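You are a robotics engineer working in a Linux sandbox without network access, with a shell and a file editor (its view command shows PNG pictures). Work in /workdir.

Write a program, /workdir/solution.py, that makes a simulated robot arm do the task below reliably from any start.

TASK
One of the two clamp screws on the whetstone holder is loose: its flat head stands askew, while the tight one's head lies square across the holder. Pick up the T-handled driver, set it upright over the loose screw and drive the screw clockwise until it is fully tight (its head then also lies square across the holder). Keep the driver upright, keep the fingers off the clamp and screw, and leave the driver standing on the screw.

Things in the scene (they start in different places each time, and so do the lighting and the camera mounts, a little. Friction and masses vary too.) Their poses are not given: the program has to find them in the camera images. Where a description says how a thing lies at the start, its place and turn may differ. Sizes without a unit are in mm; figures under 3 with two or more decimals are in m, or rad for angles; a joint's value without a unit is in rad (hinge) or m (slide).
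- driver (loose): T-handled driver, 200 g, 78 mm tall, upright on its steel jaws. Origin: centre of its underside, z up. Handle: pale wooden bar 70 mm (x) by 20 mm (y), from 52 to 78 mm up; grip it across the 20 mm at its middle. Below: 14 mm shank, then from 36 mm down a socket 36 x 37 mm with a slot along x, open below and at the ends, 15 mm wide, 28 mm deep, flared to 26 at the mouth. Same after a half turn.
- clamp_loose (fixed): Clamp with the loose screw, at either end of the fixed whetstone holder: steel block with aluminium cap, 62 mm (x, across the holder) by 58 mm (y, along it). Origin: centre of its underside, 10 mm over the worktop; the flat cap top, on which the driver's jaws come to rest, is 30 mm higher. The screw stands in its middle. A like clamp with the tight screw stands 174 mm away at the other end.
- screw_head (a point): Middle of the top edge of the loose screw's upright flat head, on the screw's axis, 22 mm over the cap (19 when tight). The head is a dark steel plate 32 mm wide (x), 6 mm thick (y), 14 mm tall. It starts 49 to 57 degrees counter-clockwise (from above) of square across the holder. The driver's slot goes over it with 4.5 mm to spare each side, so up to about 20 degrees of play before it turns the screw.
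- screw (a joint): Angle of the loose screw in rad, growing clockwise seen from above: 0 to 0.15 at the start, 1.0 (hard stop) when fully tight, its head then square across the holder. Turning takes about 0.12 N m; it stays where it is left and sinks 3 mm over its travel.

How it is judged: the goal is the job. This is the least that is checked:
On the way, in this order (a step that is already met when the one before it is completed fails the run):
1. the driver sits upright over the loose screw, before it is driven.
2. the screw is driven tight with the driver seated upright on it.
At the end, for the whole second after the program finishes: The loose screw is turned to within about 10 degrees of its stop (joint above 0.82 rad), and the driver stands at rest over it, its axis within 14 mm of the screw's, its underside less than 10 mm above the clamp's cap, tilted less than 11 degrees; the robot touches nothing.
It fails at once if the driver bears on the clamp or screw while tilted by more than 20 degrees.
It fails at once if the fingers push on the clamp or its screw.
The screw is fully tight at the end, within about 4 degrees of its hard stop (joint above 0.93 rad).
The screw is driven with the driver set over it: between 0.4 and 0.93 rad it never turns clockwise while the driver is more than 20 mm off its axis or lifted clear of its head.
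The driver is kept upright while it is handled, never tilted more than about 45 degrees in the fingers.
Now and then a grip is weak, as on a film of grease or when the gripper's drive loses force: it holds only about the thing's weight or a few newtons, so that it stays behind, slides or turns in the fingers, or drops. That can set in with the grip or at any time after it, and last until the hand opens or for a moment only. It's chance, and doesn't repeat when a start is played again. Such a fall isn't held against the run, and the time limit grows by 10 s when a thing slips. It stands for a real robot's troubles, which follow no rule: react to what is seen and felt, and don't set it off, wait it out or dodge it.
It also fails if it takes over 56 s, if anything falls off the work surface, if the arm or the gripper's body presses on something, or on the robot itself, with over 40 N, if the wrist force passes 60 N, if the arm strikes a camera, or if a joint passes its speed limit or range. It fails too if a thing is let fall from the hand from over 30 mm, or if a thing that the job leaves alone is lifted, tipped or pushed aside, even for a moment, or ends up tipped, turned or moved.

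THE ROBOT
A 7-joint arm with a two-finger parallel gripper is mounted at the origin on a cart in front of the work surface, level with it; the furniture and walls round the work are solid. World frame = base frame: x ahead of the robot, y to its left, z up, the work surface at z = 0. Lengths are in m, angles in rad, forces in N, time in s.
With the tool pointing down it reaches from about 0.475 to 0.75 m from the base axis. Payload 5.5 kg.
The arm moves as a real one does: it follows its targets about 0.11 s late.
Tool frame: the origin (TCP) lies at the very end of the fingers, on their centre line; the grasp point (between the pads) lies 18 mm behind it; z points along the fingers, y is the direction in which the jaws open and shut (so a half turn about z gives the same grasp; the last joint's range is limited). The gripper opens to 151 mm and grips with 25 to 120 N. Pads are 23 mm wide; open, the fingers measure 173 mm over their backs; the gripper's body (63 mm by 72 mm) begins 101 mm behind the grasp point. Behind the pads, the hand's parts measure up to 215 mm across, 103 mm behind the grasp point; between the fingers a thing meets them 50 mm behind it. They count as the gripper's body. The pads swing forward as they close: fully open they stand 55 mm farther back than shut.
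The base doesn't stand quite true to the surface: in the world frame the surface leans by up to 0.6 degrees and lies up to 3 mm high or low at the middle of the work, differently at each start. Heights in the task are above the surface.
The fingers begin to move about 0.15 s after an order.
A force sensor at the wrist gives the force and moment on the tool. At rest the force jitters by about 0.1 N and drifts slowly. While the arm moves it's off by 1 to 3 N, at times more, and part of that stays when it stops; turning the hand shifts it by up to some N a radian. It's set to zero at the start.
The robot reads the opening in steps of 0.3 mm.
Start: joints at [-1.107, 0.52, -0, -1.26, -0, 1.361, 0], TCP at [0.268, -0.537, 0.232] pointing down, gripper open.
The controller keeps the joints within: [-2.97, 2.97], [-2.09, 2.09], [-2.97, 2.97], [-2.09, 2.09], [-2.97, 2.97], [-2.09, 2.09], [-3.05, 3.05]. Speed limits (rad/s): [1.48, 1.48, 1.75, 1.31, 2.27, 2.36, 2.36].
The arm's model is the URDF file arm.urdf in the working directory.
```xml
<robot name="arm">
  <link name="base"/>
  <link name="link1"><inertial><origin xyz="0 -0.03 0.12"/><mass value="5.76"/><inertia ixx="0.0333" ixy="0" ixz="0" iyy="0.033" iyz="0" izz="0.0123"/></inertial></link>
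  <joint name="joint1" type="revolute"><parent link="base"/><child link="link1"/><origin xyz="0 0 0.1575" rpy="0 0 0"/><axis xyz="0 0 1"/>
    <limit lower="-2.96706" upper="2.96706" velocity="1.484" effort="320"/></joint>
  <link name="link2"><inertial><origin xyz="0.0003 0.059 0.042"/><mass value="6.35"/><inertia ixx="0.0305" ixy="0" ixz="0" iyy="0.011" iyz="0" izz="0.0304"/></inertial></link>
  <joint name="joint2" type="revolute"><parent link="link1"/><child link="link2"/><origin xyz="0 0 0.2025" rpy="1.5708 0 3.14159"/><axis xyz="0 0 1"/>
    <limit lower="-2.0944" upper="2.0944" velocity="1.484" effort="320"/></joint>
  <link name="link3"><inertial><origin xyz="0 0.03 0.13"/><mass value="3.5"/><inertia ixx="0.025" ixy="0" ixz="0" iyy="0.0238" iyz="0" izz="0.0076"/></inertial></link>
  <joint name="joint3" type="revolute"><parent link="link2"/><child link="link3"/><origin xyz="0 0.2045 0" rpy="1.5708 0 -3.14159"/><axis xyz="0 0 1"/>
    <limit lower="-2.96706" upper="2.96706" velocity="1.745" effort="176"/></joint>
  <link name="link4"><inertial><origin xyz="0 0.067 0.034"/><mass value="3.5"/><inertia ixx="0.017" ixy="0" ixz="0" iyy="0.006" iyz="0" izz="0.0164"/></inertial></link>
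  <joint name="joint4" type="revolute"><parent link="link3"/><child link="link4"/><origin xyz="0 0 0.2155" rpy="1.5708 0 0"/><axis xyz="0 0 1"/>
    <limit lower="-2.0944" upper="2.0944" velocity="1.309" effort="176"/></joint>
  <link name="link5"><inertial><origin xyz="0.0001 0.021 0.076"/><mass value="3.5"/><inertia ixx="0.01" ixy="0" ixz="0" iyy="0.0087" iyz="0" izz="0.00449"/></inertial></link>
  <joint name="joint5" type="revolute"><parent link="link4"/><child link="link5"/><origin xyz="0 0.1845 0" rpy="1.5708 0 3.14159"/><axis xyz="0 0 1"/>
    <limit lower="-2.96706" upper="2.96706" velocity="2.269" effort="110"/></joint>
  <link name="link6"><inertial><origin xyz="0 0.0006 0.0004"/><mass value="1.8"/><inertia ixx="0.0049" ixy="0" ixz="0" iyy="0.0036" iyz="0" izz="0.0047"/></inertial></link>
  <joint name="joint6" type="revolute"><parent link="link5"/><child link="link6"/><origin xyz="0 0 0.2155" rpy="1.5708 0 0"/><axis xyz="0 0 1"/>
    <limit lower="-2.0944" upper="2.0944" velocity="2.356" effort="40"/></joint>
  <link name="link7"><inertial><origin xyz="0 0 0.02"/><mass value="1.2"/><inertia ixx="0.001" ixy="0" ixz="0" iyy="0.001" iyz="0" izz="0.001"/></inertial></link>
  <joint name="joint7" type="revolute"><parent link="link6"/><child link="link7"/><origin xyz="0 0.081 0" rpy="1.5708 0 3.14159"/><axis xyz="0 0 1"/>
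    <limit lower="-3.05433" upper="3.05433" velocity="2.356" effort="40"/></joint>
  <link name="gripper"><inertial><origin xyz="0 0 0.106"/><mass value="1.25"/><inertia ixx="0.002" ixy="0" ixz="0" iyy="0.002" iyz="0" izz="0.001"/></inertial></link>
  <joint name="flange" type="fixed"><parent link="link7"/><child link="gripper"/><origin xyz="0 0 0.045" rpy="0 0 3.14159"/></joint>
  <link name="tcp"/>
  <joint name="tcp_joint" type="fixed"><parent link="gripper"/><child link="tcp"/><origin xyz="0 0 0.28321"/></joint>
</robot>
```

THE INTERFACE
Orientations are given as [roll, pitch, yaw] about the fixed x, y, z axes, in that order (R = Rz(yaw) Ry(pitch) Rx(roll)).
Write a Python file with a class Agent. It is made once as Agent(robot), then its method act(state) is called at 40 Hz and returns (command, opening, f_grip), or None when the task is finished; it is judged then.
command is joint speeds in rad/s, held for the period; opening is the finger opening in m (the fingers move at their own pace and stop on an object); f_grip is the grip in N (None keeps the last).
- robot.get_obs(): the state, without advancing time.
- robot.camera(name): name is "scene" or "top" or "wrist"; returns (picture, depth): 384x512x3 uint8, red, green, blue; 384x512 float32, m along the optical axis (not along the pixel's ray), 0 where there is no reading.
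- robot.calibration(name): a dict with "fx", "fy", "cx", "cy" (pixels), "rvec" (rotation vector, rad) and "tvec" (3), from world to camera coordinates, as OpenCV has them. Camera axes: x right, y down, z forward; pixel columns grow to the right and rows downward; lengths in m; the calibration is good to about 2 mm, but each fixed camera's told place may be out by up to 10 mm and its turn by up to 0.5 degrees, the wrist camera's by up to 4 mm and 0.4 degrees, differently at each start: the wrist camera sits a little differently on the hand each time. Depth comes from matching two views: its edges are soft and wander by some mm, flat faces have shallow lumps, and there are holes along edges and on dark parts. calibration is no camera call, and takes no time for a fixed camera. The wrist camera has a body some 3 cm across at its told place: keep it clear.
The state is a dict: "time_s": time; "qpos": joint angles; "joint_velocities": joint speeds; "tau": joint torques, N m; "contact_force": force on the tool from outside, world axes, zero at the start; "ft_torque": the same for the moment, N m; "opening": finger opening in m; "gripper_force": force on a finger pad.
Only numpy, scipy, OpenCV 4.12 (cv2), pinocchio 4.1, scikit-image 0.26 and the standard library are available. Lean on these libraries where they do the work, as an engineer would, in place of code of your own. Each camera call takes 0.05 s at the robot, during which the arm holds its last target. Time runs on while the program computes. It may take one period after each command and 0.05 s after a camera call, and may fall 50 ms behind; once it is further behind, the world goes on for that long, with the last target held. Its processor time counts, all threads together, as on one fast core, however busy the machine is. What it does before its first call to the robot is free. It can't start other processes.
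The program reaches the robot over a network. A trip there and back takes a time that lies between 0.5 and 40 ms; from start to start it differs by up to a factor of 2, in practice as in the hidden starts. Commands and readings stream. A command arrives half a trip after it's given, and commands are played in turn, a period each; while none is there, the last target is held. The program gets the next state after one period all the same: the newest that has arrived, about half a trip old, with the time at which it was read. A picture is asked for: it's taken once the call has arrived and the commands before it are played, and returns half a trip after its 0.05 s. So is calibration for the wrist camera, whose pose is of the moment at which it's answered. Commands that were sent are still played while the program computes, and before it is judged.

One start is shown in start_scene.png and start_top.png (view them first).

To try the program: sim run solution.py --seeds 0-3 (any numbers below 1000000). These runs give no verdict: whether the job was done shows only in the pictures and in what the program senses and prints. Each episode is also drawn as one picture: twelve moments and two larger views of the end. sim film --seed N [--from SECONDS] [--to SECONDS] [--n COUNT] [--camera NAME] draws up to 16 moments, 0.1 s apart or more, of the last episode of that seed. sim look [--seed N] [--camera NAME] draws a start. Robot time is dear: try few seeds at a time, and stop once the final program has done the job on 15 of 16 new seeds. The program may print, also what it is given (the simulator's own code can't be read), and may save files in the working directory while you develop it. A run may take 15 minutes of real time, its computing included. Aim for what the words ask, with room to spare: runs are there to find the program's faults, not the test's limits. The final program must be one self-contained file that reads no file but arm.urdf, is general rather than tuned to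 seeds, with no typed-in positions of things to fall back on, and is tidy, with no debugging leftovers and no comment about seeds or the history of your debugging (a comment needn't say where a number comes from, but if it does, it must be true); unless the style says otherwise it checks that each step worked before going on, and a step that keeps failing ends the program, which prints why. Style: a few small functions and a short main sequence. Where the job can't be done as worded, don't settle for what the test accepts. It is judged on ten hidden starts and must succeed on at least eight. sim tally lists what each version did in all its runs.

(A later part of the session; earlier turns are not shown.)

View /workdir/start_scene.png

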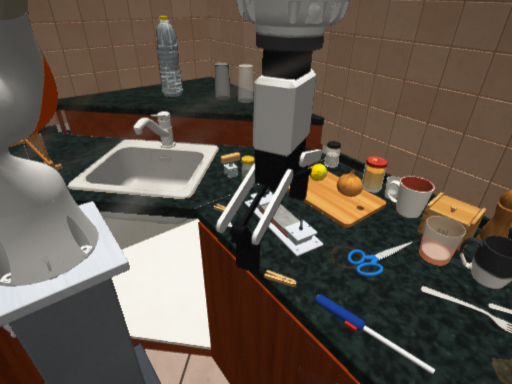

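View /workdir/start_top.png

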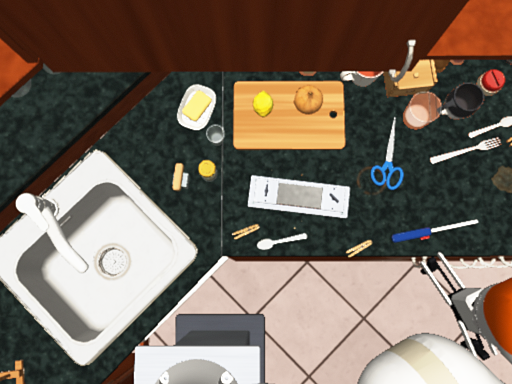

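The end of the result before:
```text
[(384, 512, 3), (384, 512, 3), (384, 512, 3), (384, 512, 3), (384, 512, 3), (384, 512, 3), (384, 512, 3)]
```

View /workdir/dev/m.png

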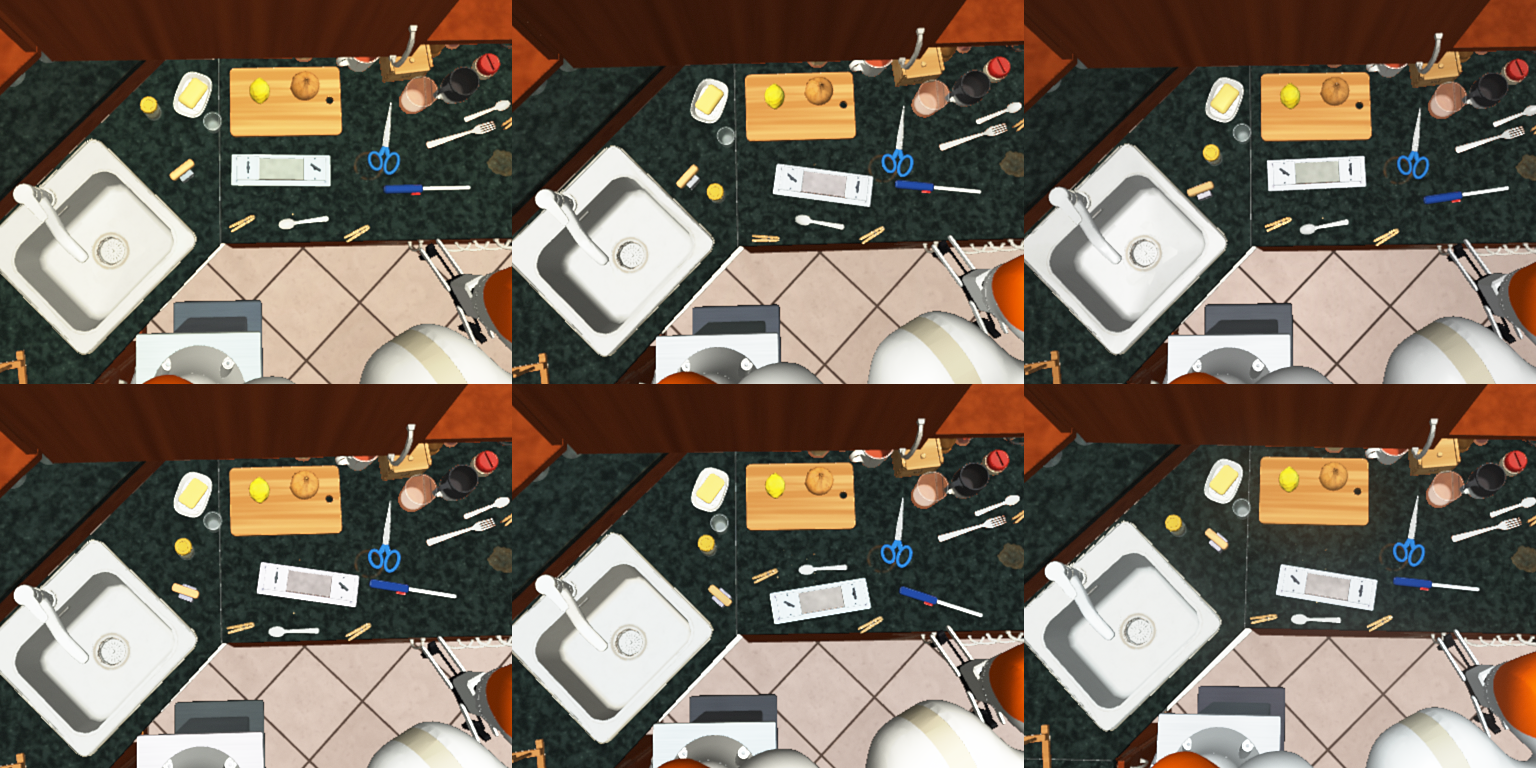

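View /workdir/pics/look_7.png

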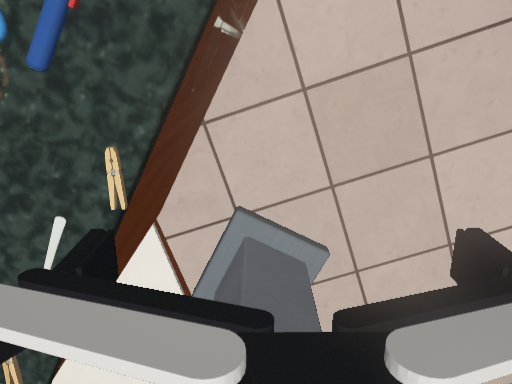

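```bash
cd /workdir; cat > dev/u.py <<'E'
import numpy as np, cv2, pickle, glob, pinocchio as pin
np.set_printoptions(precision=4,suppress=True,linewidth=150)
def cloud(dep,c):
    R=cv2.Rodrigues(np.asarray(c['rvec']))[0];t=np.asarray(c['tvec'])
    v,u=np.mgrid[:384,:512]
    P=np.stack([(u-c['cx'])/c['fx']*dep,(v-c['cy'])/c['fy']*dep,dep],-1)
    return (P-t)@R
def pose(c):
    R=cv2.Rodrigues(np.asarray(c['rvec']))[0];t=np.asarray(c['tvec'])
    return R.T,-R.T@t
m=pin.buildModelFromUrdf('/workdir/arm.urdf');dat=m.createData();F=m.getFrameId('tcp')
def fk(q):
    pin.framesForwardKinematics(m,dat,q);return dat.oMf[F].copy()
def hm(z,dep,lo,hi):
    a=cv2.applyColorMap(np.clip((z-lo)/(hi-lo)*255,0,255).astype(np.uint8),cv2.COLORMAP_TURBO);a[dep==0]=0;return a
E
cat > dev/a.py <<'E'
from u import *
d=pickle.load(open(sorted(glob.glob('/workdir/dev/cap_*.pkl'))[0],'rb'))
T=fk(d['st']['qpos']);print(T)
for n in ['scene','top','wrist']:
    R,p=pose(d[n][1]);print(n,p,R[:,2])
print(T.rotation.T@R, T.rotation.T@(p-T.translation))
(im,dep),c=d['top'];P=cloud(dep,c)
a=np.hstack([im[:,:,::-1],hm(P[...,2],dep,-.02,.12)])
b=np.hstack([im[130:250,150:370,::-1],hm(P[...,2],dep,-.02,.12)[130:250,150:370]]);b=cv2.resize(b,(1024,279),interpolation=cv2.INTER_NEAREST)
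(im2,dep2),c2=d['scene'];P2=cloud(dep2,c2)
cv2.imwrite('/workdir/dev/m.png',np.vstack([a,b,np.hstack([im2[:,:,::-1],hm(P2[...,2],dep2,-.02,.5)])]))
for uv in [(178,176),(207,168),(300,195),(265,193),(333,198),(300,65),(300,30),(100,60),(412,50),(30,205),(215,133),(420,110),(300,100),(230,200)]: print(uv,P[uv[1],uv[0]],im[uv[1],uv[0]])
E
python dev/a.py
```

View /workdir/dev/m.png

```text
  R =
    0.447353    -0.894358 -5.50118e-06
   -0.894358    -0.447353  1.60977e-05
-1.68581e-05 -2.28132e-06           -1
  p =  0.268409 -0.536617  0.231999

scene [ 0.0571 -0.7661  0.5424] [ 0.5259  0.6767 -0.5153]
top [ 0.3461 -0.1351  1.3622] [ 0.1185 -0.0046 -0.9929]
wrist [ 0.319  -0.6017  0.4559] [-0.1364  0.27   -0.9532]
[[-0.0001 -0.9532 -0.3024]
 [ 1.     -0.0004  0.0012]
 [-0.0013 -0.3024  0.9532]] [ 0.0808 -0.0161 -0.2239]
(178, 176) [0.5422 0.0524 0.0724] [215 164  88]
(207, 168) [ 0.5748 -0.0138 -0.0088] [31 40 37]
(300, 195) [ 0.4975 -0.2625 -0.0132] [31 41 38]
(265, 193) [ 0.5038 -0.1685 -0.0058] [38 51 44]
(333, 198) [ 0.4877 -0.3507 -0.0123] [29 39 33]
(300, 65) [ 0.8594 -0.2731 -0.0129] [31 47 42]
(300, 30) [ 0.6596 -0.207   0.6607] [70 29 13]
(100, 60) [ 0.3461 -0.1351  1.3622] [63 40 28]
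(412, 50) [ 0.6554 -0.388   0.5902] [70 33 19]
(30, 205) [0.4691 0.3956 0.1372] [246 245 238]
(215, 133) [ 0.6679 -0.0372  0.003 ] [39 48 43]
(420, 110) [ 0.7123 -0.582   0.0351] [148  92  63]
(300, 100) [ 0.7476 -0.2662  0.0276] [224 154  74]
(230, 200) [ 0.4873 -0.0745 -0.0107] [35 46 42]
```

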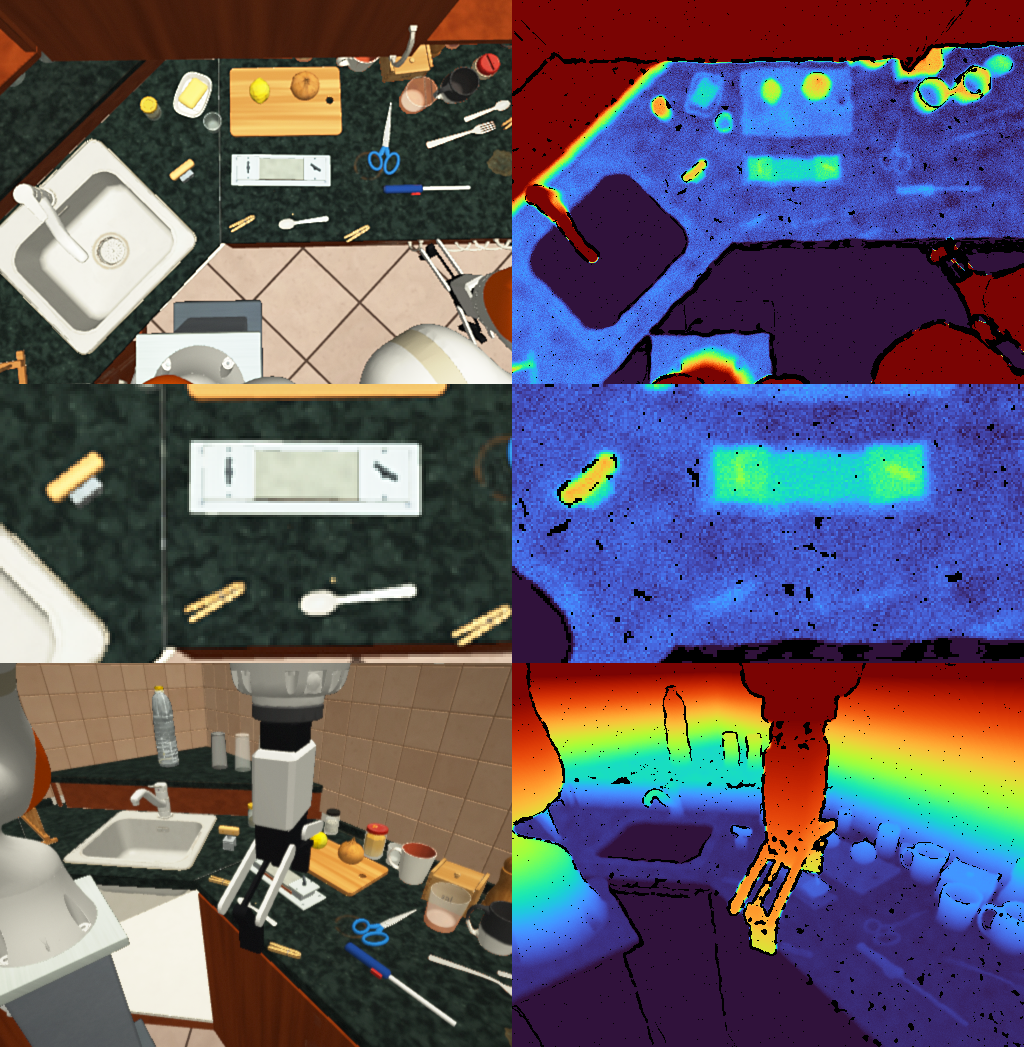

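```bash
cd /workdir; cat > dev/a.py <<'E'
from u import *
for f in sorted(glob.glob('/workdir/dev/cap_*.pkl')):
  d=pickle.load(open(f,'rb'))
  (im,dep),c=d['top'];P=cloud(dep,c)
  for u in (100,140,180,230,300,380,405,412):
    print(u,[tuple(np.round(P[v,u],3).tolist()) for v in (2,25,40,52,56) if dep[v,u]>0])
  m_=(dep>0)&(P[...,2]>.3)&(P[...,0]>.55)
  Q=P[m_]
  for y in np.arange(-.6,.6,.05):
    k=(abs(Q[:,1]-y)<.025)
    if k.sum()>5: print(round(y,2),np.percentile(Q[k,0],[1,50]),np.percentile(Q[k,2],[1,99]))
  break
E
python dev/a.py; python -c "import matplotlib" 
```

```text
100 [(0.663, 0.052, 0.746), (0.663, 0.072, 0.68), (0.663, 0.086, 0.632), (0.661, 0.099, 0.589), (0.661, 0.103, 0.573)]
140 [(0.662, 0.002, 0.745), (0.664, 0.017, 0.676), (0.66, 0.026, 0.635), (0.66, 0.036, 0.591), (0.66, 0.039, 0.574)]
180 [(0.665, -0.047, 0.738), (0.664, -0.038, 0.674), (0.66, -0.032, 0.632), (0.66, -0.026, 0.587), (0.663, -0.022, 0.563)]
230 [(0.66, -0.111, 0.746), (0.661, -0.108, 0.678), (0.662, -0.106, 0.625), (0.658, -0.104, 0.589), (0.658, -0.103, 0.571)]
300 [(0.663, -0.2, 0.738), (0.661, -0.206, 0.675), (0.656, -0.209, 0.634), (0.657, -0.214, 0.586), (0.662, -0.216, 0.557)]
380 [(0.66, -0.302, 0.739), (0.66, -0.318, 0.671), (0.658, -0.33, 0.624), (0.661, -0.343, 0.571)]
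405 [(0.662, -0.335, 0.734), (0.659, -0.353, 0.673), (0.656, -0.366, 0.627), (0.639, -0.366, 0.624), (0.633, -0.366, 0.624)]
412 [(0.662, -0.344, 0.734), (0.658, -0.362, 0.675), (0.644, -0.368, 0.655)]
-0.55 [0.6815 0.7129] [0.5308 0.5706]
-0.5 [0.6805 0.7115] [0.5505 0.571 ]
-0.45 [0.6799 0.6959] [0.5273 0.6339]
-0.4 [0.6511 0.6617] [0.3613 0.7374]
-0.35 [0.6349 0.6595] [0.5249 0.7377]
-0.3 [0.6576 0.6604] [0.5218 0.739 ]
-0.25 [0.6573 0.6609] [0.5317 0.7411]
-0.2 [0.656  0.6597] [0.5588 0.7424]
-0.15 [0.6572 0.661 ] [0.5565 0.7442]
-0.1 [0.6576 0.6611] [0.5405 0.7453]
-0.05 [0.6594 0.6617] [0.4982 0.7464]
0.0 [0.6585 0.6618] [0.5321 0.748 ]
0.05 [0.6588 0.6615] [0.5256 0.7496]
0.1 [0.6594 0.6619] [0.5574 0.7517]
0.15 [0.659  0.6612] [0.5509 0.7524]
0.2 [0.6559 0.6692] [0.5433 0.7408]
0.25 [0.6154 0.6568] [0.5249 0.62  ]
0.3 [0.6185 0.7345] [0.3138 0.5337]
Traceback (most recent call last):
  File "<string>", line 1, in <module>
    import matplotlib
ModuleNotFoundError: No module named 'matplotlib'
```

```bash
cd /workdir; for s in $(seq 10 39); do sim look --seed $s --camera top >/dev/null; done; python -c "
import cv2,numpy as np
im=[cv2.imread(f'pics/look_{i}.png')[70:260,130:400] for i in range(8,38)]
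cv2.imwrite('dev/m.png',np.vstack([np.hstack(im[i:i+6]) for i in range(0,30,6)]))
"
```

View /workdir/dev/m.png

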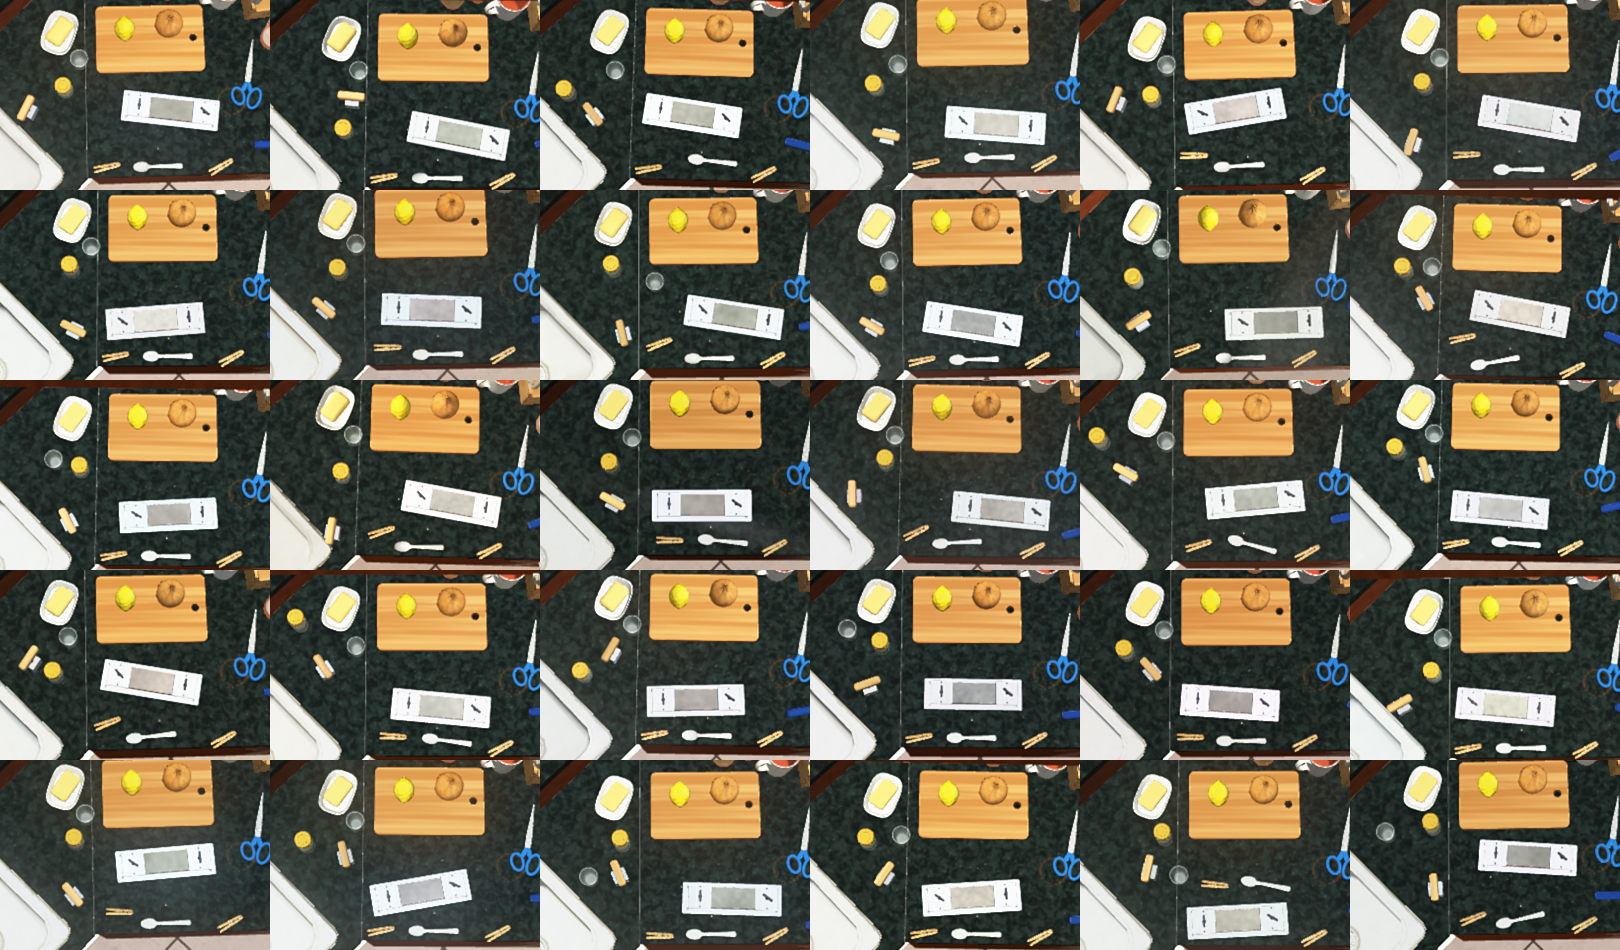

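```bash
cd /workdir; cat > dev/base.py <<'E'
import cv2
import numpy as np
import pinocchio as pin
cv2.setNumThreads(1)
DT=0.025
def wrap(a,period=np.pi): return (a+period/2)%period-period/2
def unit(a): return np.array([np.cos(a),np.sin(a)])
class View:
    def __init__(self, robot, name):
        self.rgb, self.depth = robot.camera(name)
        c = robot.calibration(name)
        self.rot = cv2.Rodrigues(np.asarray(c["rvec"], float))[0].T
        self.eye = -self.rot @ np.asarray(c["tvec"], float)
        v, u = np.indices(self.depth.shape, dtype=np.float32)
        rays = np.dstack([(u - c["cx"]) / c["fx"], (v - c["cy"]) / c["fy"], np.ones_like(u)])
        self.rays = rays @ self.rot.T.astype(np.float32)
        self.xyz = self.eye.astype(np.float32) + self.rays * self.depth[..., None]
        self.valid = self.depth > 0
        self.hsv = cv2.cvtColor(self.rgb, cv2.COLOR_RGB2HSV)
    def at_height(self, mask, z):
        rays = self.rays[mask]
        return self.eye[:2] + rays[:, :2] * ((z - self.eye[2]) / rays[:, 2:])
def blobs(mask, min_area):
    n, labels, stats, _ = cv2.connectedComponentsWithStats(mask.astype(np.uint8))
    return [labels == i for i in range(1, n) if stats[i, cv2.CC_STAT_AREA] >= min_area]
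def box(xy):
    (x, y), (a, b), deg = cv2.minAreaRect(np.float32(xy * 1000))
    yaw = np.radians(deg) + (np.pi / 2 if b > a else 0)
    return np.array([x, y]) / 1000, wrap(yaw), max(a, b) / 1000, min(a, b) / 1000
def heights(view):
    r=np.hypot(view.xyz[...,0],view.xyz[...,1])
    near=view.valid&(r>.38)&(r<.8)&(view.xyz[...,0]>.3)
    p=view.xyz[near&(abs(view.xyz[...,2])<.03)][::7]
    A=np.c_[p[:,:2],np.ones(len(p))];k=np.ones(len(p),bool)
    for tol in (.012,.008,.006,.005):
        pl=np.linalg.lstsq(A[k],p[k,2],rcond=None)[0];k=abs(A@pl-p[:,2])<tol
    return np.where(near,view.xyz[...,2]-view.xyz[...,:2]@pl[:2]-pl[2],-1),pl
def coarse(v,verbose=True):
    h,pl=heights(v)
    H,S,V=cv2.split(v.hsv)
    wood=(H>=10)&(H<=25)&(S>60)&(S<190)&(V>110)
    best=[]
    for b in blobs(wood,60):
        k=b&(h>-1)
        if k.sum()<20: continue
        hh=np.median(h[k])
        if hh<.05: continue
        c,yaw,L,W=box(v.at_height(b,np.median(v.xyz[k,2])))
        if verbose: print('wood',c,yaw,L,W,hh,np.median(v.hsv[b],0))
        best.append((abs(L-.07)+abs(W-.02)+abs(hh-.078),c,yaw))
    drv=min(best,key=lambda t:t[0])
    best=[]
    for b in blobs((h>.018)&(h<.07)&(S<60),600):
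        c,yaw,L,W=box(v.xyz[b][:,:2])
        if verbose: print('holder',c,yaw,L,W,np.median(h[b]))
        best.append((abs(L-.232)+abs(W-.062),c,yaw))
    return drv[1:],min(best,key=lambda t:t[0])[1:]
class Arm:
    def __init__(self,q):
        self.model=pin.buildModelFromUrdf('/workdir/arm.urdf');self.data=self.model.createData();self.f=self.model.getFrameId('tcp')
        self.q=np.array(q,float)
    def fk(self,q):
        pin.framesForwardKinematics(self.model,self.data,q);return self.data.oMf[self.f].copy()
    def pose(self,q):
        T=self.fk(q);return np.r_[T.translation,q[0]+wrap(np.arctan2(T.rotation[1,0],T.rotation[0,0])-q[0],2*np.pi)]
    def ik(self,pose):
        R=pin.rpy.rpyToMatrix(np.pi,0,pose[3]);q=self.q.copy()
        for _ in range(3):
            T=self.fk(q);e=np.r_[pose[:3]-T.translation,pin.log3(R@T.rotation.T)]
            J=pin.computeFrameJacobian(self.model,self.data,q,self.f,pin.LOCAL_WORLD_ALIGNED)
            J[:,2]=0
            q+=np.linalg.lstsq(J,e,rcond=None)[0]
        return q
E
cat > dev/a.py <<'E'
from u import *
from base import *
class R:
    def __init__(s,d): s.d=d
    def camera(s,n): return s.d[n][0]
    def calibration(s,n): return s.d[n][1]
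for f in sorted(glob.glob('/workdir/dev/cap_*.pkl')):
  d=pickle.load(open(f,'rb'))
  print(coarse(View(R(d),'top')))
E
python dev/a.py
cat dev/base.py > dev/ex.py; cat >> dev/ex.py <<'E'
import pickle,time
class Agent:
    def __init__(s,robot):
        s.r=robot;s.g=None;s.log=[];s.shots=[];s.open=.15;s.f=40
    def act(s,st):
        s.st=st
        if s.g is None: s.arm=Arm(st['qpos']);s.p=s.arm.pose(s.arm.q);s.g=s.main()
        try: next(s.g)
        except StopIteration:
            pickle.dump((s.log,s.shots),open('/workdir/dev/ex_%d.pkl'%int(time.time()*1000),'wb'));return None
        s.log.append((st,s.p.copy(),s.arm.q.copy()))
        q=s.arm.ik(s.p);v=(q-s.arm.q)/DT;s.arm.q=q
        return v,s.open,s.f
    def move(s,g,v=.3,w=1.2):
        a=s.p.copy();g=np.array(g,float);T=max(.3,1.875*np.linalg.norm((g-a)[:3])/v/1.25,1.5*abs(g[3]-a[3])/w);n=int(T/DT)+1
        for i in range(1,n+1):
            t=i/n;s.p=a+(g-a)*t*t*(3-2*t);yield
    def wait(s,t):
        for _ in range(int(t/DT)): yield
    def shot(s,n,tag):
        s.shots.append((tag,s.r.camera(n),s.r.calibration(n),s.st))
    def main(s):
        s.shot('top','top')
        (dc,dy),(hc,hy)=coarse(View(s.r,'top'))
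        s.open=.06
        e=hc+.087*unit(hy)*(-np.sign(np.sin(hy)))
        e2=2*hc-e
        yield from s.move([*e,.14,-2.2],w=1.5);yield from s.wait(.4);s.shot('wrist','e1a')
        yield from s.move([*e,.14,.94],w=1.8);yield from s.wait(.4);s.shot('wrist','e1b')
        yield from s.move([*e2,.14,.94],w=1.8);yield from s.wait(.4);s.shot('wrist','e2')
        dy=.9+wrap(dy-.9)
        yield from s.move([min(dc[0],.56),dc[1],.14,dy]);yield from s.wait(.4);s.shot('wrist','drv');s.shot('scene','sc')
        print(s.p,s.arm.pose(s.st['qpos']))
E
sim run dev/ex.py --seeds 11,14 
```

```text
wood [0.5608 0.0442] -0.9152997710994883 0.07100359344482422 0.023352256774902345 0.06877697697416962 [ 19. 132. 248.]
holder [ 0.5646 -0.2132] 1.5654822551557528 0.2469666748046875 0.07288692474365234 0.03268235825992123
((array([0.5608, 0.0442]), np.float64(-0.9152997710994883)), (array([ 0.5646, -0.2132]), np.float64(1.5654822551557528)))
wood [ 0.5953 -0.015 ] -0.23072695578064994 0.04627778625488281 0.03891587448120117 0.08224016589871062 [ 24. 177. 241.]
wood [ 0.5131 -0.0375] -0.3400309432427173 0.07066862487792969 0.020294063568115233 0.07500501937296417 [ 17. 116. 239.]
holder [ 0.5716 -0.2401] 1.346277598989385 0.2434644317626953 0.07214504241943359 0.03208288604675008
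((array([ 0.5131, -0.0375]), np.float64(-0.3400309432427173)), (array([ 0.5716, -0.2401]), np.float64(1.346277598989385)))
seed 11: ran (9.32 s)
  peaks (forces smoothed over 0.04 s; joint_speed as a share of its limit): {'wrist_N': 2.54, 'joint_speed': 0.76}
  printed:
    wood [ 0.5969256  -0.02464957] 1.4805232884825354 0.07066348266601563 0.023213205337524415 0.06727196104535081 [ 20.  108.5 253. ]
    wood [ 0.51254578 -0.0064017 ] 0.025671027420952175 0.04069380950927735 0.04016018676757813 0.08112033096875708 [ 25. 175. 245.]
    holder [ 0.50366049 -0.30656366] 1.3978857993315401 0.248305419921875 0.06802696990966797 0.03154447510481918
    [ 0.56       -0.02464957  0.14        1.48052329] [ 0.5600065  -0.02465497  0.13999806  1.48050085]
seed 14: ran (10.58 s)
  peaks (forces smoothed over 0.04 s; joint_speed as a share of its limit): {'wrist_N': 2.53, 'joint_speed': 0.76}
  printed:
    wood [0.59863055 0.0986383 ] -0.3781458384478231 0.07107476806640625 0.02276820182800293 0.06777415965206383 [ 19. 119. 241.]
    wood [0.60310468 0.00572331] 1.0364019616647706 0.047274559020996094 0.03929375076293945 0.07973881547597353 [ 24. 175. 244.]
    holder [ 0.57643268 -0.2127406 ] -1.4255916295475295 0.24142286682128905 0.07330155944824218 0.030965134941746193
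    [ 0.56        0.0986383   0.14       -0.37814584] [ 0.56000134  0.09863471  0.14000035 -0.37809231]
seed 11 drawn, picture: /workdir/pics/film_4_11.png
seed 14 drawn, picture: /workdir/pics/film_4_14.png
2 run
```

```bash
cd /workdir; cat > dev/a.py <<'E'
from u import *
rows=[]
for f in sorted(glob.glob('/workdir/dev/ex_*.pkl')):
  log,shots=pickle.load(open(f,'rb'))
  a=[];b=[]
  for tag,(im,dep),c,st in shots:
    if tag in('top','sc','e2'):continue
    P=cloud(dep,c);a.append(im[:,:,::-1]);b.append(hm(P[...,2],dep,-.01,.09))
  rows+=[np.hstack(a),np.hstack(b)]
cv2.imwrite('/workdir/dev/m.png',np.vstack(rows))
E
python dev/a.py
```

View /workdir/dev/m.png

View /workdir/pics/film_4_14.png

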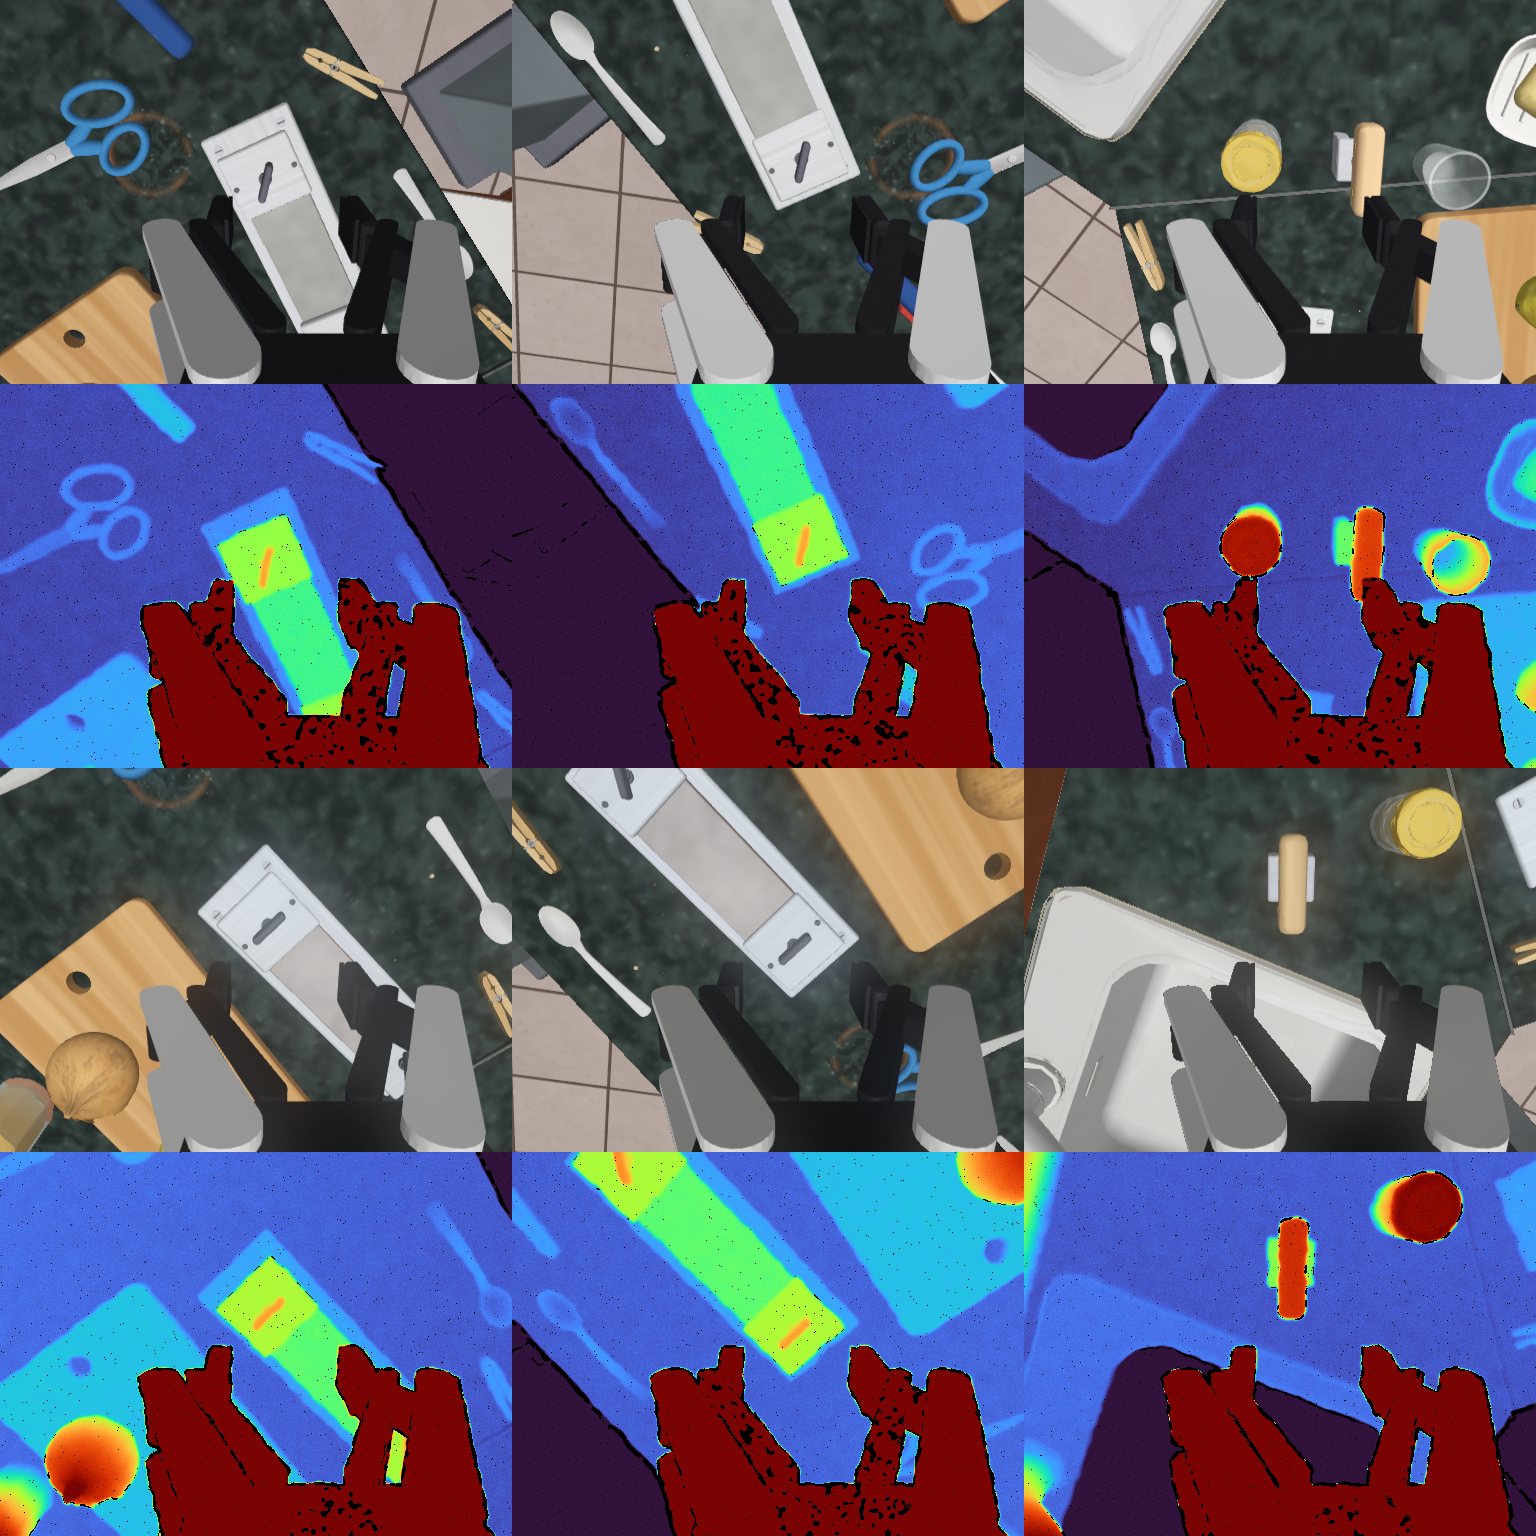

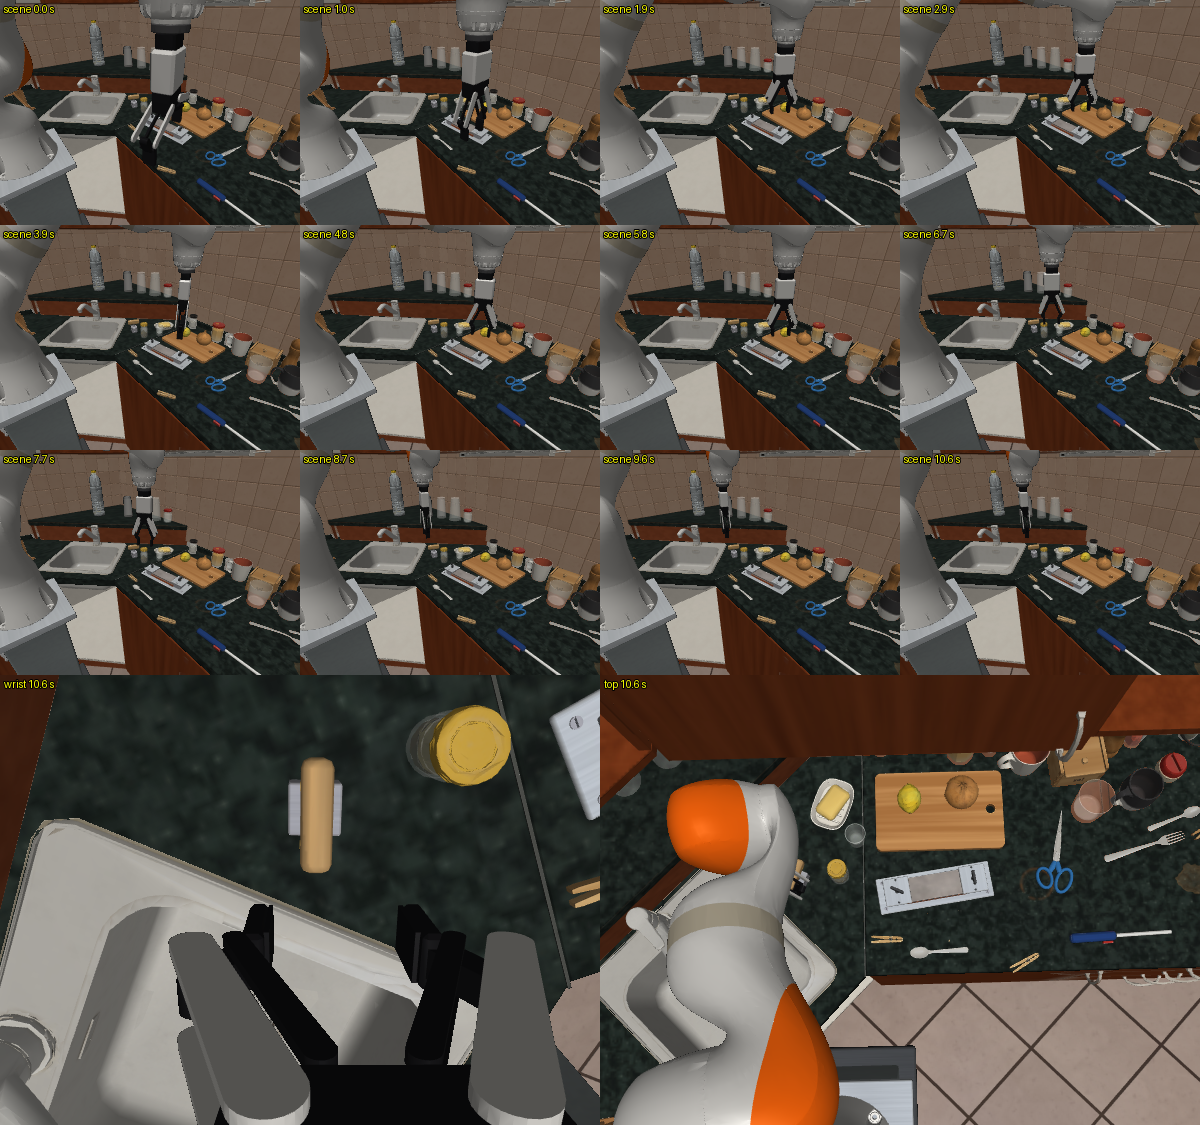

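```bash
cd /workdir; cat > dev/a.py <<'E'
from u import *
for f in sorted(glob.glob('/workdir/dev/ex_*.pkl')):
  log,shots=pickle.load(open(f,'rb'))
  for st,p,q in log[::12]:
    ext=st['tau']-pin.computeGeneralizedGravity(m,dat,st['qpos'])
    print('%.2f'%st['time_s'],p,ext.round(1),st['contact_force'].round(2),st['ft_torque'].round(3),round(st['opening'],4))
  tag,(im,dep),c,st=shots[-1]
  P=cloud(dep,c);k=(dep>0)&(P[...,2]>.5)&(P[...,0]>.62)
  Q=P[k]
  for y in np.arange(-.4,.3,.1):
    kk=abs(Q[:,1]-y)<.05
    if kk.sum():print(y,np.percentile(Q[kk,0],[1,10,50]),np.percentile(Q[kk,2],[1,50,99]))
  cv2.imwrite('/workdir/dev/m.png',cv2.resize(np.vstack([im[:120,:,::-1],hm(P[...,2],dep,.4,.6)[:120],hm(P[...,0],dep,.5,.9)[:120]]),None,fx=2,fy=2))
E
python dev/a.py
```

View /workdir/dev/m.png

```text
0.00 [ 0.2686 -0.5365  0.2319 -1.108 ] [-0.1 -0.2 -0.1 -0.1 -0.   0.   0. ] [0. 0. 0.] [ 0.001 -0.008 -0.006] 0.1509
0.42 [ 0.2985 -0.5169  0.2194 -1.2564] [ 7.7  0.9  1.5 -1.9  0.2 -0.2  1.4] [-1.28 -1.03 -0.09] [-0.076  0.104  0.009] 0.1366
0.72 [ 0.3609 -0.476   0.1934 -1.566 ] [ 3.9  2.3  0.7  0.3  0.1 -0.   0.8] [-0.37  0.07 -1.32] [-0.029  0.038 -0.002] 0.0834
1.02 [ 0.4298 -0.4308  0.1646 -1.9079] [-0.5  1.5 -0.2  1.2 -0.   0.1 -0. ] [-1.04  0.56  0.41] [ 0.002 -0.008 -0.006] 0.06
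1.32 [ 0.4792 -0.3985  0.144  -2.153 ] [-5.  -1.7 -1.1  0.1 -0.2  0.2 -0.9] [-0.4   0.66 -0.06] [ 0.044 -0.07  -0.006] 0.06
1.62 [ 0.4887 -0.3923  0.14   -2.2   ] [-5.2 -3.5 -1.3 -0.6 -0.2  0.1 -0.9] [-0.56  1.   -0.28] [ 0.042 -0.076 -0.017] 0.06
1.92 [ 0.4887 -0.3923  0.14   -2.1992] [ 0.  -0.1  0.  -0.1  0.   0.  -0. ] [-0.87  0.57  0.02] [-0.001 -0.001 -0.009] 0.06
2.29 [ 0.4887 -0.3923  0.14   -2.0675] [ 0.  -0.1  0.  -0.1 -0.   0.  -0.9] [-0.54 -0.23  0.22] [-0.013  0.001 -0.01 ] 0.06
2.59 [ 0.4887 -0.3923  0.14   -1.7508] [ 0.  -0.1  0.  -0.1  0.   0.  -0.8] [-1.11  0.24  0.23] [ 0.001  0.01  -0.006] 0.06
2.89 [ 0.4887 -0.3923  0.14   -1.3051] [ 0.  -0.1  0.  -0.1  0.   0.  -0.6] [0.25 0.1  0.4 ] [-0.01  -0.    -0.009] 0.06
3.19 [ 0.4887 -0.3923  0.14   -0.7868] [ 0.  -0.1  0.  -0.1  0.   0.  -0.4] [-0.19 -0.57 -0.21] [-0.006 -0.005  0.   ] 0.06
3.49 [ 0.4887 -0.3923  0.14   -0.252 ] [ 0.  -0.1  0.  -0.1 -0.   0.  -0.2] [ 1.17 -0.75  1.16] [-0.011  0.006  0.011] 0.06
3.79 [ 0.4887 -0.3923  0.14    0.2428] [ 0.  -0.1  0.  -0.1  0.   0.   0.1] [ 1.35  0.51 -0.68] [ 0.    -0.001  0.003] 0.06
4.09 [ 0.4887 -0.3923  0.14    0.6416] [ 0.  -0.1  0.  -0.1  0.   0.   0.4] [ 1.28 -0.8  -0.27] [-0.001 -0.004  0.001] 0.06
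4.39 [ 0.4887 -0.3923  0.14    0.8881] [ 0.  -0.1  0.  -0.1  0.   0.   0.7] [ 1.85  1.54 -0.14] [0.006 0.014 0.009] 0.06
4.69 [ 0.4887 -0.3923  0.14    0.94  ] [ 0.  -0.1  0.  -0.1  0.   0.   0.8] [ 0.77  0.97 -0.12] [-0.003  0.013 -0.001] 0.06
4.99 [ 0.4887 -0.3923  0.14    0.94  ] [ 0.  -0.1  0.  -0.1  0.   0.   0. ] [1.06 1.19 0.07] [-0.015  0.008  0.001] 0.06
5.37 [ 0.4968 -0.3456  0.14    0.94  ] [10.4 -5.7  2.1 -3.8  0.3 -0.   0.5] [ 0.53 -0.41  0.06] [-0.171  0.039 -0.011] 0.06
5.67 [ 0.5116 -0.261   0.14    0.94  ] [ 1.   1.4 -0.1  1.  -0.   0.1  0.1] [ 0.56  0.82 -2.07] [ 0.008  0.008 -0.006] 0.06
5.97 [ 0.5186 -0.2209  0.14    0.94  ] [-11.6   3.5  -2.6   2.4  -0.3   0.   -0.6] [ 1.07  3.11 -0.79] [ 0.186 -0.021 -0.01 ] 0.06
6.27 [ 0.5186 -0.2209  0.14    0.94  ] [-0.1 -0.1  0.  -0.1  0.   0.  -0. ] [0.95 1.17 0.04] [ 0.008  0.008 -0.012] 0.06
6.64 [ 0.5237 -0.1966  0.14    1.0067] [11.2 -2.2  2.5 -1.5  0.3  0.  -0.3] [ 0.24 -0.14  0.36] [-0.171  0.054 -0.012] 0.06
6.94 [ 0.5401 -0.1192  0.14    1.2201] [ 5.   1.   0.9  0.5  0.1  0.1 -0.1] [ 3.58 -0.46  1.02] [-0.072  0.025 -0.01 ] 0.06
7.24 [ 0.5559 -0.0441  0.14    1.4268] [-3.9  1.  -0.9  0.6 -0.1  0.1  0.1] [1.83 2.75 0.06] [ 0.063 -0.009  0.001] 0.06
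7.54 [ 0.56   -0.0246  0.14    1.4805] [-10.   -1.7  -2.4  -1.2  -0.3   0.    0.3] [ 0.65  3.45 -0.25] [ 0.163 -0.023 -0.011] 0.06
7.84 [ 0.56   -0.0246  0.14    1.4805] [ 0.1 -0.1  0.1 -0.1  0.   0.  -0. ] [0.75 1.56 0.16] [-0.012  0.009 -0.014] 0.06
-0.4 [0.8231 0.8349 0.9654] [0.5006 0.532  0.5532]
-0.30000000000000004 [0.8201 0.8244 0.9643] [0.5006 0.5249 0.55  ]
-0.20000000000000007 [0.8228 0.8253 0.9631] [0.5007 0.5219 0.5475]
-0.10000000000000009 [0.8225 0.8253 0.9627] [0.5004 0.52   0.5448]
-1.1102230246251565e-16 [0.8196 0.8239 0.9632] [0.5003 0.5189 0.5423]
0.09999999999999987 [0.8208 0.8252 0.964 ] [0.5003 0.5157 0.5398]
0.19999999999999984 [0.8622 0.9558 0.9612] [0.5003 0.5108 0.5354]
0.00 [ 0.2685 -0.5365  0.232  -1.1075] [-0.1 -0.2 -0.1 -0.1 -0.   0.   0. ] [0. 0. 0.] [-0.002 -0.006 -0.006] 0.1509
0.42 [ 0.29   -0.5206  0.2258 -1.1807] [ 5.9 -0.5  1.2 -0.9  0.2 -0.1  0.8] [-1.18 -0.48  0.6 ] [-0.042  0.073  0.005] 0.1356
0.72 [ 0.3396 -0.4838  0.2116 -1.3498] [ 4.4  1.   0.8 -0.1  0.1 -0.   0.6] [-1.78  0.82 -1.64] [-0.04   0.051  0.005] 0.082
1.02 [ 0.4053 -0.4351  0.1927 -1.5738] [2.4 2.  0.3 1.  0.1 0.  0.4] [-1.06  0.55  0.27] [-0.014  0.026 -0.003] 0.06
1.32 [ 0.475  -0.3834  0.1727 -1.8114] [ 0.1  1.8 -0.1  1.2 -0.   0.1  0.1] [ 0.5  -0.74 -1.9 ] [ 0.009 -0.012  0.002] 0.06
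1.62 [ 0.5367 -0.3376  0.155  -2.0217] [-2.   0.2 -0.5  0.7 -0.1  0.1 -0.2] [ 1.8   0.44 -1.09] [ 0.012 -0.025  0.013] 0.06
1.93 [ 0.5783 -0.3068  0.1431 -2.1634] [-3.9 -2.3 -0.9 -0.6 -0.1  0.1 -0.5] [ 0.33  0.44 -0.04] [ 0.049 -0.057 -0.002] 0.06
2.23 [ 0.589  -0.2988  0.14   -2.2   ] [-5.4 -4.6 -1.2 -1.8 -0.2  0.1 -0.7] [0.68 1.2  0.05] [ 0.059 -0.075  0.001] 0.06
2.52 [ 0.589  -0.2988  0.14   -2.2   ] [ 0.1 -0.2  0.  -0.1  0.   0.  -0. ] [-0.28  0.35 -0.06] [0.006 0.006 0.004] 0.06
2.90 [ 0.589  -0.2988  0.14   -2.1038] [ 0.1 -0.2  0.  -0.1  0.   0.  -0.9] [-0.28  0.29 -0.18] [ 0.004 -0.001 -0.002] 0.06
3.20 [ 0.589  -0.2988  0.14   -1.814 ] [ 0.1 -0.2  0.  -0.1  0.   0.  -0.8] [ 0.24  0.69 -0.17] [-0.004 -0.005  0.   ] 0.06
3.50 [ 0.589  -0.2988  0.14   -1.3859] [ 0.1 -0.2  0.  -0.1  0.   0.  -0.6] [ 1.4  -0.25  0.29] [-0.007  0.001  0.006] 0.06
3.80 [ 0.589  -0.2988  0.14   -0.8758] [ 0.1 -0.2  0.  -0.1  0.   0.  -0.4] [ 1.8   0.05 -0.65] [-0.     0.002 -0.005] 0.06
4.10 [ 0.589  -0.2988  0.14   -0.3399] [ 0.1 -0.2  0.  -0.1  0.   0.  -0.2] [-0.07  0.43 -0.83] [-0.003 -0.001  0.   ] 0.06
4.40 [ 0.589  -0.2988  0.14    0.1655] [ 0.1 -0.2  0.  -0.1  0.   0.   0.1] [ 0.14  1.82 -0.97] [ 0.001 -0.006 -0.005] 0.06
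4.70 [ 0.589  -0.2988  0.14    0.5842] [ 0.1 -0.1  0.  -0.1  0.   0.   0.3] [-0.04 -0.02 -0.14] [-0.006  0.01  -0.003] 0.06
5.00 [ 0.589  -0.2988  0.14    0.86  ] [ 0.1 -0.2  0.  -0.1  0.   0.   0.6] [-0.53 -0.11 -0.22] [-0.002  0.     0.002] 0.06
5.30 [ 0.589  -0.2988  0.14    0.94  ] [ 0.1 -0.2  0.  -0.1  0.   0.   1. ] [-0.01  0.21 -0.6 ] [-0.004 -0.005  0.005] 0.06
5.60 [ 0.589  -0.2988  0.14    0.94  ] [ 0.1 -0.2  0.  -0.1  0.   0.   0. ] [ 0.42  0.06 -0.2 ] [ 0.009  0.005 -0.001] 0.06
5.97 [ 0.584  -0.2647  0.14    0.94  ] [10.4 -8.4  2.2 -5.7  0.3 -0.1  0.5] [ 0.02 -2.02 -0.35] [-0.193 -0.02  -0.006] 0.06
6.28 [ 0.5717 -0.1803  0.14    0.94  ] [2.5 0.4 0.2 0.4 0.  0.1 0.2] [-0.13  1.36 -1.09] [-0.027 -0.003 -0.003] 0.06
6.58 [ 0.5639 -0.1271  0.14    0.94  ] [-9.   4.8 -2.1  3.3 -0.3  0.1 -0.5] [0.81 2.34 0.62] [ 0.175  0.025 -0.006] 0.06
6.88 [ 0.5638 -0.1267  0.14    0.94  ] [-0.2  0.   0.   0.1  0.   0.  -0. ] [ 0.33  0.31 -0.24] [-0.006 -0.004 -0.007] 0.06
7.25 [ 0.5637 -0.1196  0.14    0.8987] [ 4.7 -1.3  1.1 -0.9  0.1  0.   1.1] [ 0.75 -0.9  -0.28] [-0.082  0.003 -0.001] 0.06
7.55 [ 0.5631 -0.0814  0.14    0.6752] [ 4.3 -0.6  0.9 -0.6  0.1  0.   1. ] [-0.27 -1.09  0.3 ] [-0.065  0.011 -0.006] 0.06
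7.85 [ 0.5621 -0.0242  0.14    0.3408] [2.3 0.4 0.4 0.  0.1 0.1 0.5] [-0.14  0.07  0.46] [-0.027 -0.     0.005] 0.06
8.15 [ 0.5611  0.0356  0.14   -0.0095] [ 0.   0.7 -0.1  0.4 -0.   0.  -0. ] [2.73 2.05 0.35] [ 0.016  0.002 -0.016] 0.06
8.45 [ 0.5603  0.0819  0.14   -0.2805] [-2.5  0.1 -0.6  0.  -0.1  0.  -0.6] [-0.84  0.38  0.31] [ 0.042 -0.001 -0.012] 0.06
8.75 [ 0.56    0.0986  0.14   -0.3781] [-5.  -0.9 -1.1 -0.6 -0.1  0.  -1.2] [0.64 0.83 0.2 ] [ 0.078  0.001 -0.002] 0.06
9.05 [ 0.56    0.0986  0.14   -0.3781] [ 0.2 -0.1  0.1 -0.1  0.   0.  -0. ] [ 0.    0.13 -0.24] [ 0.001 -0.    -0.003] 0.06
-0.4 [0.8218 0.9555 0.965 ] [0.5006 0.5332 0.5577]
-0.30000000000000004 [0.8206 0.824  0.9635] [0.5007 0.5309 0.558 ]
-0.20000000000000007 [0.8198 0.8227 0.9624] [0.5006 0.5332 0.5602]
-0.10000000000000009 [0.8212 0.8237 0.9622] [0.5004 0.5305 0.5624]
-1.1102230246251565e-16 [0.8193 0.8217 0.9605] [0.5012 0.5331 0.5646]
0.09999999999999987 [0.7359 0.8212 0.9605] [0.5004 0.533  0.5664]
0.19999999999999984 [0.9283 0.9581 0.9618] [0.5004 0.5234 0.5457]
```

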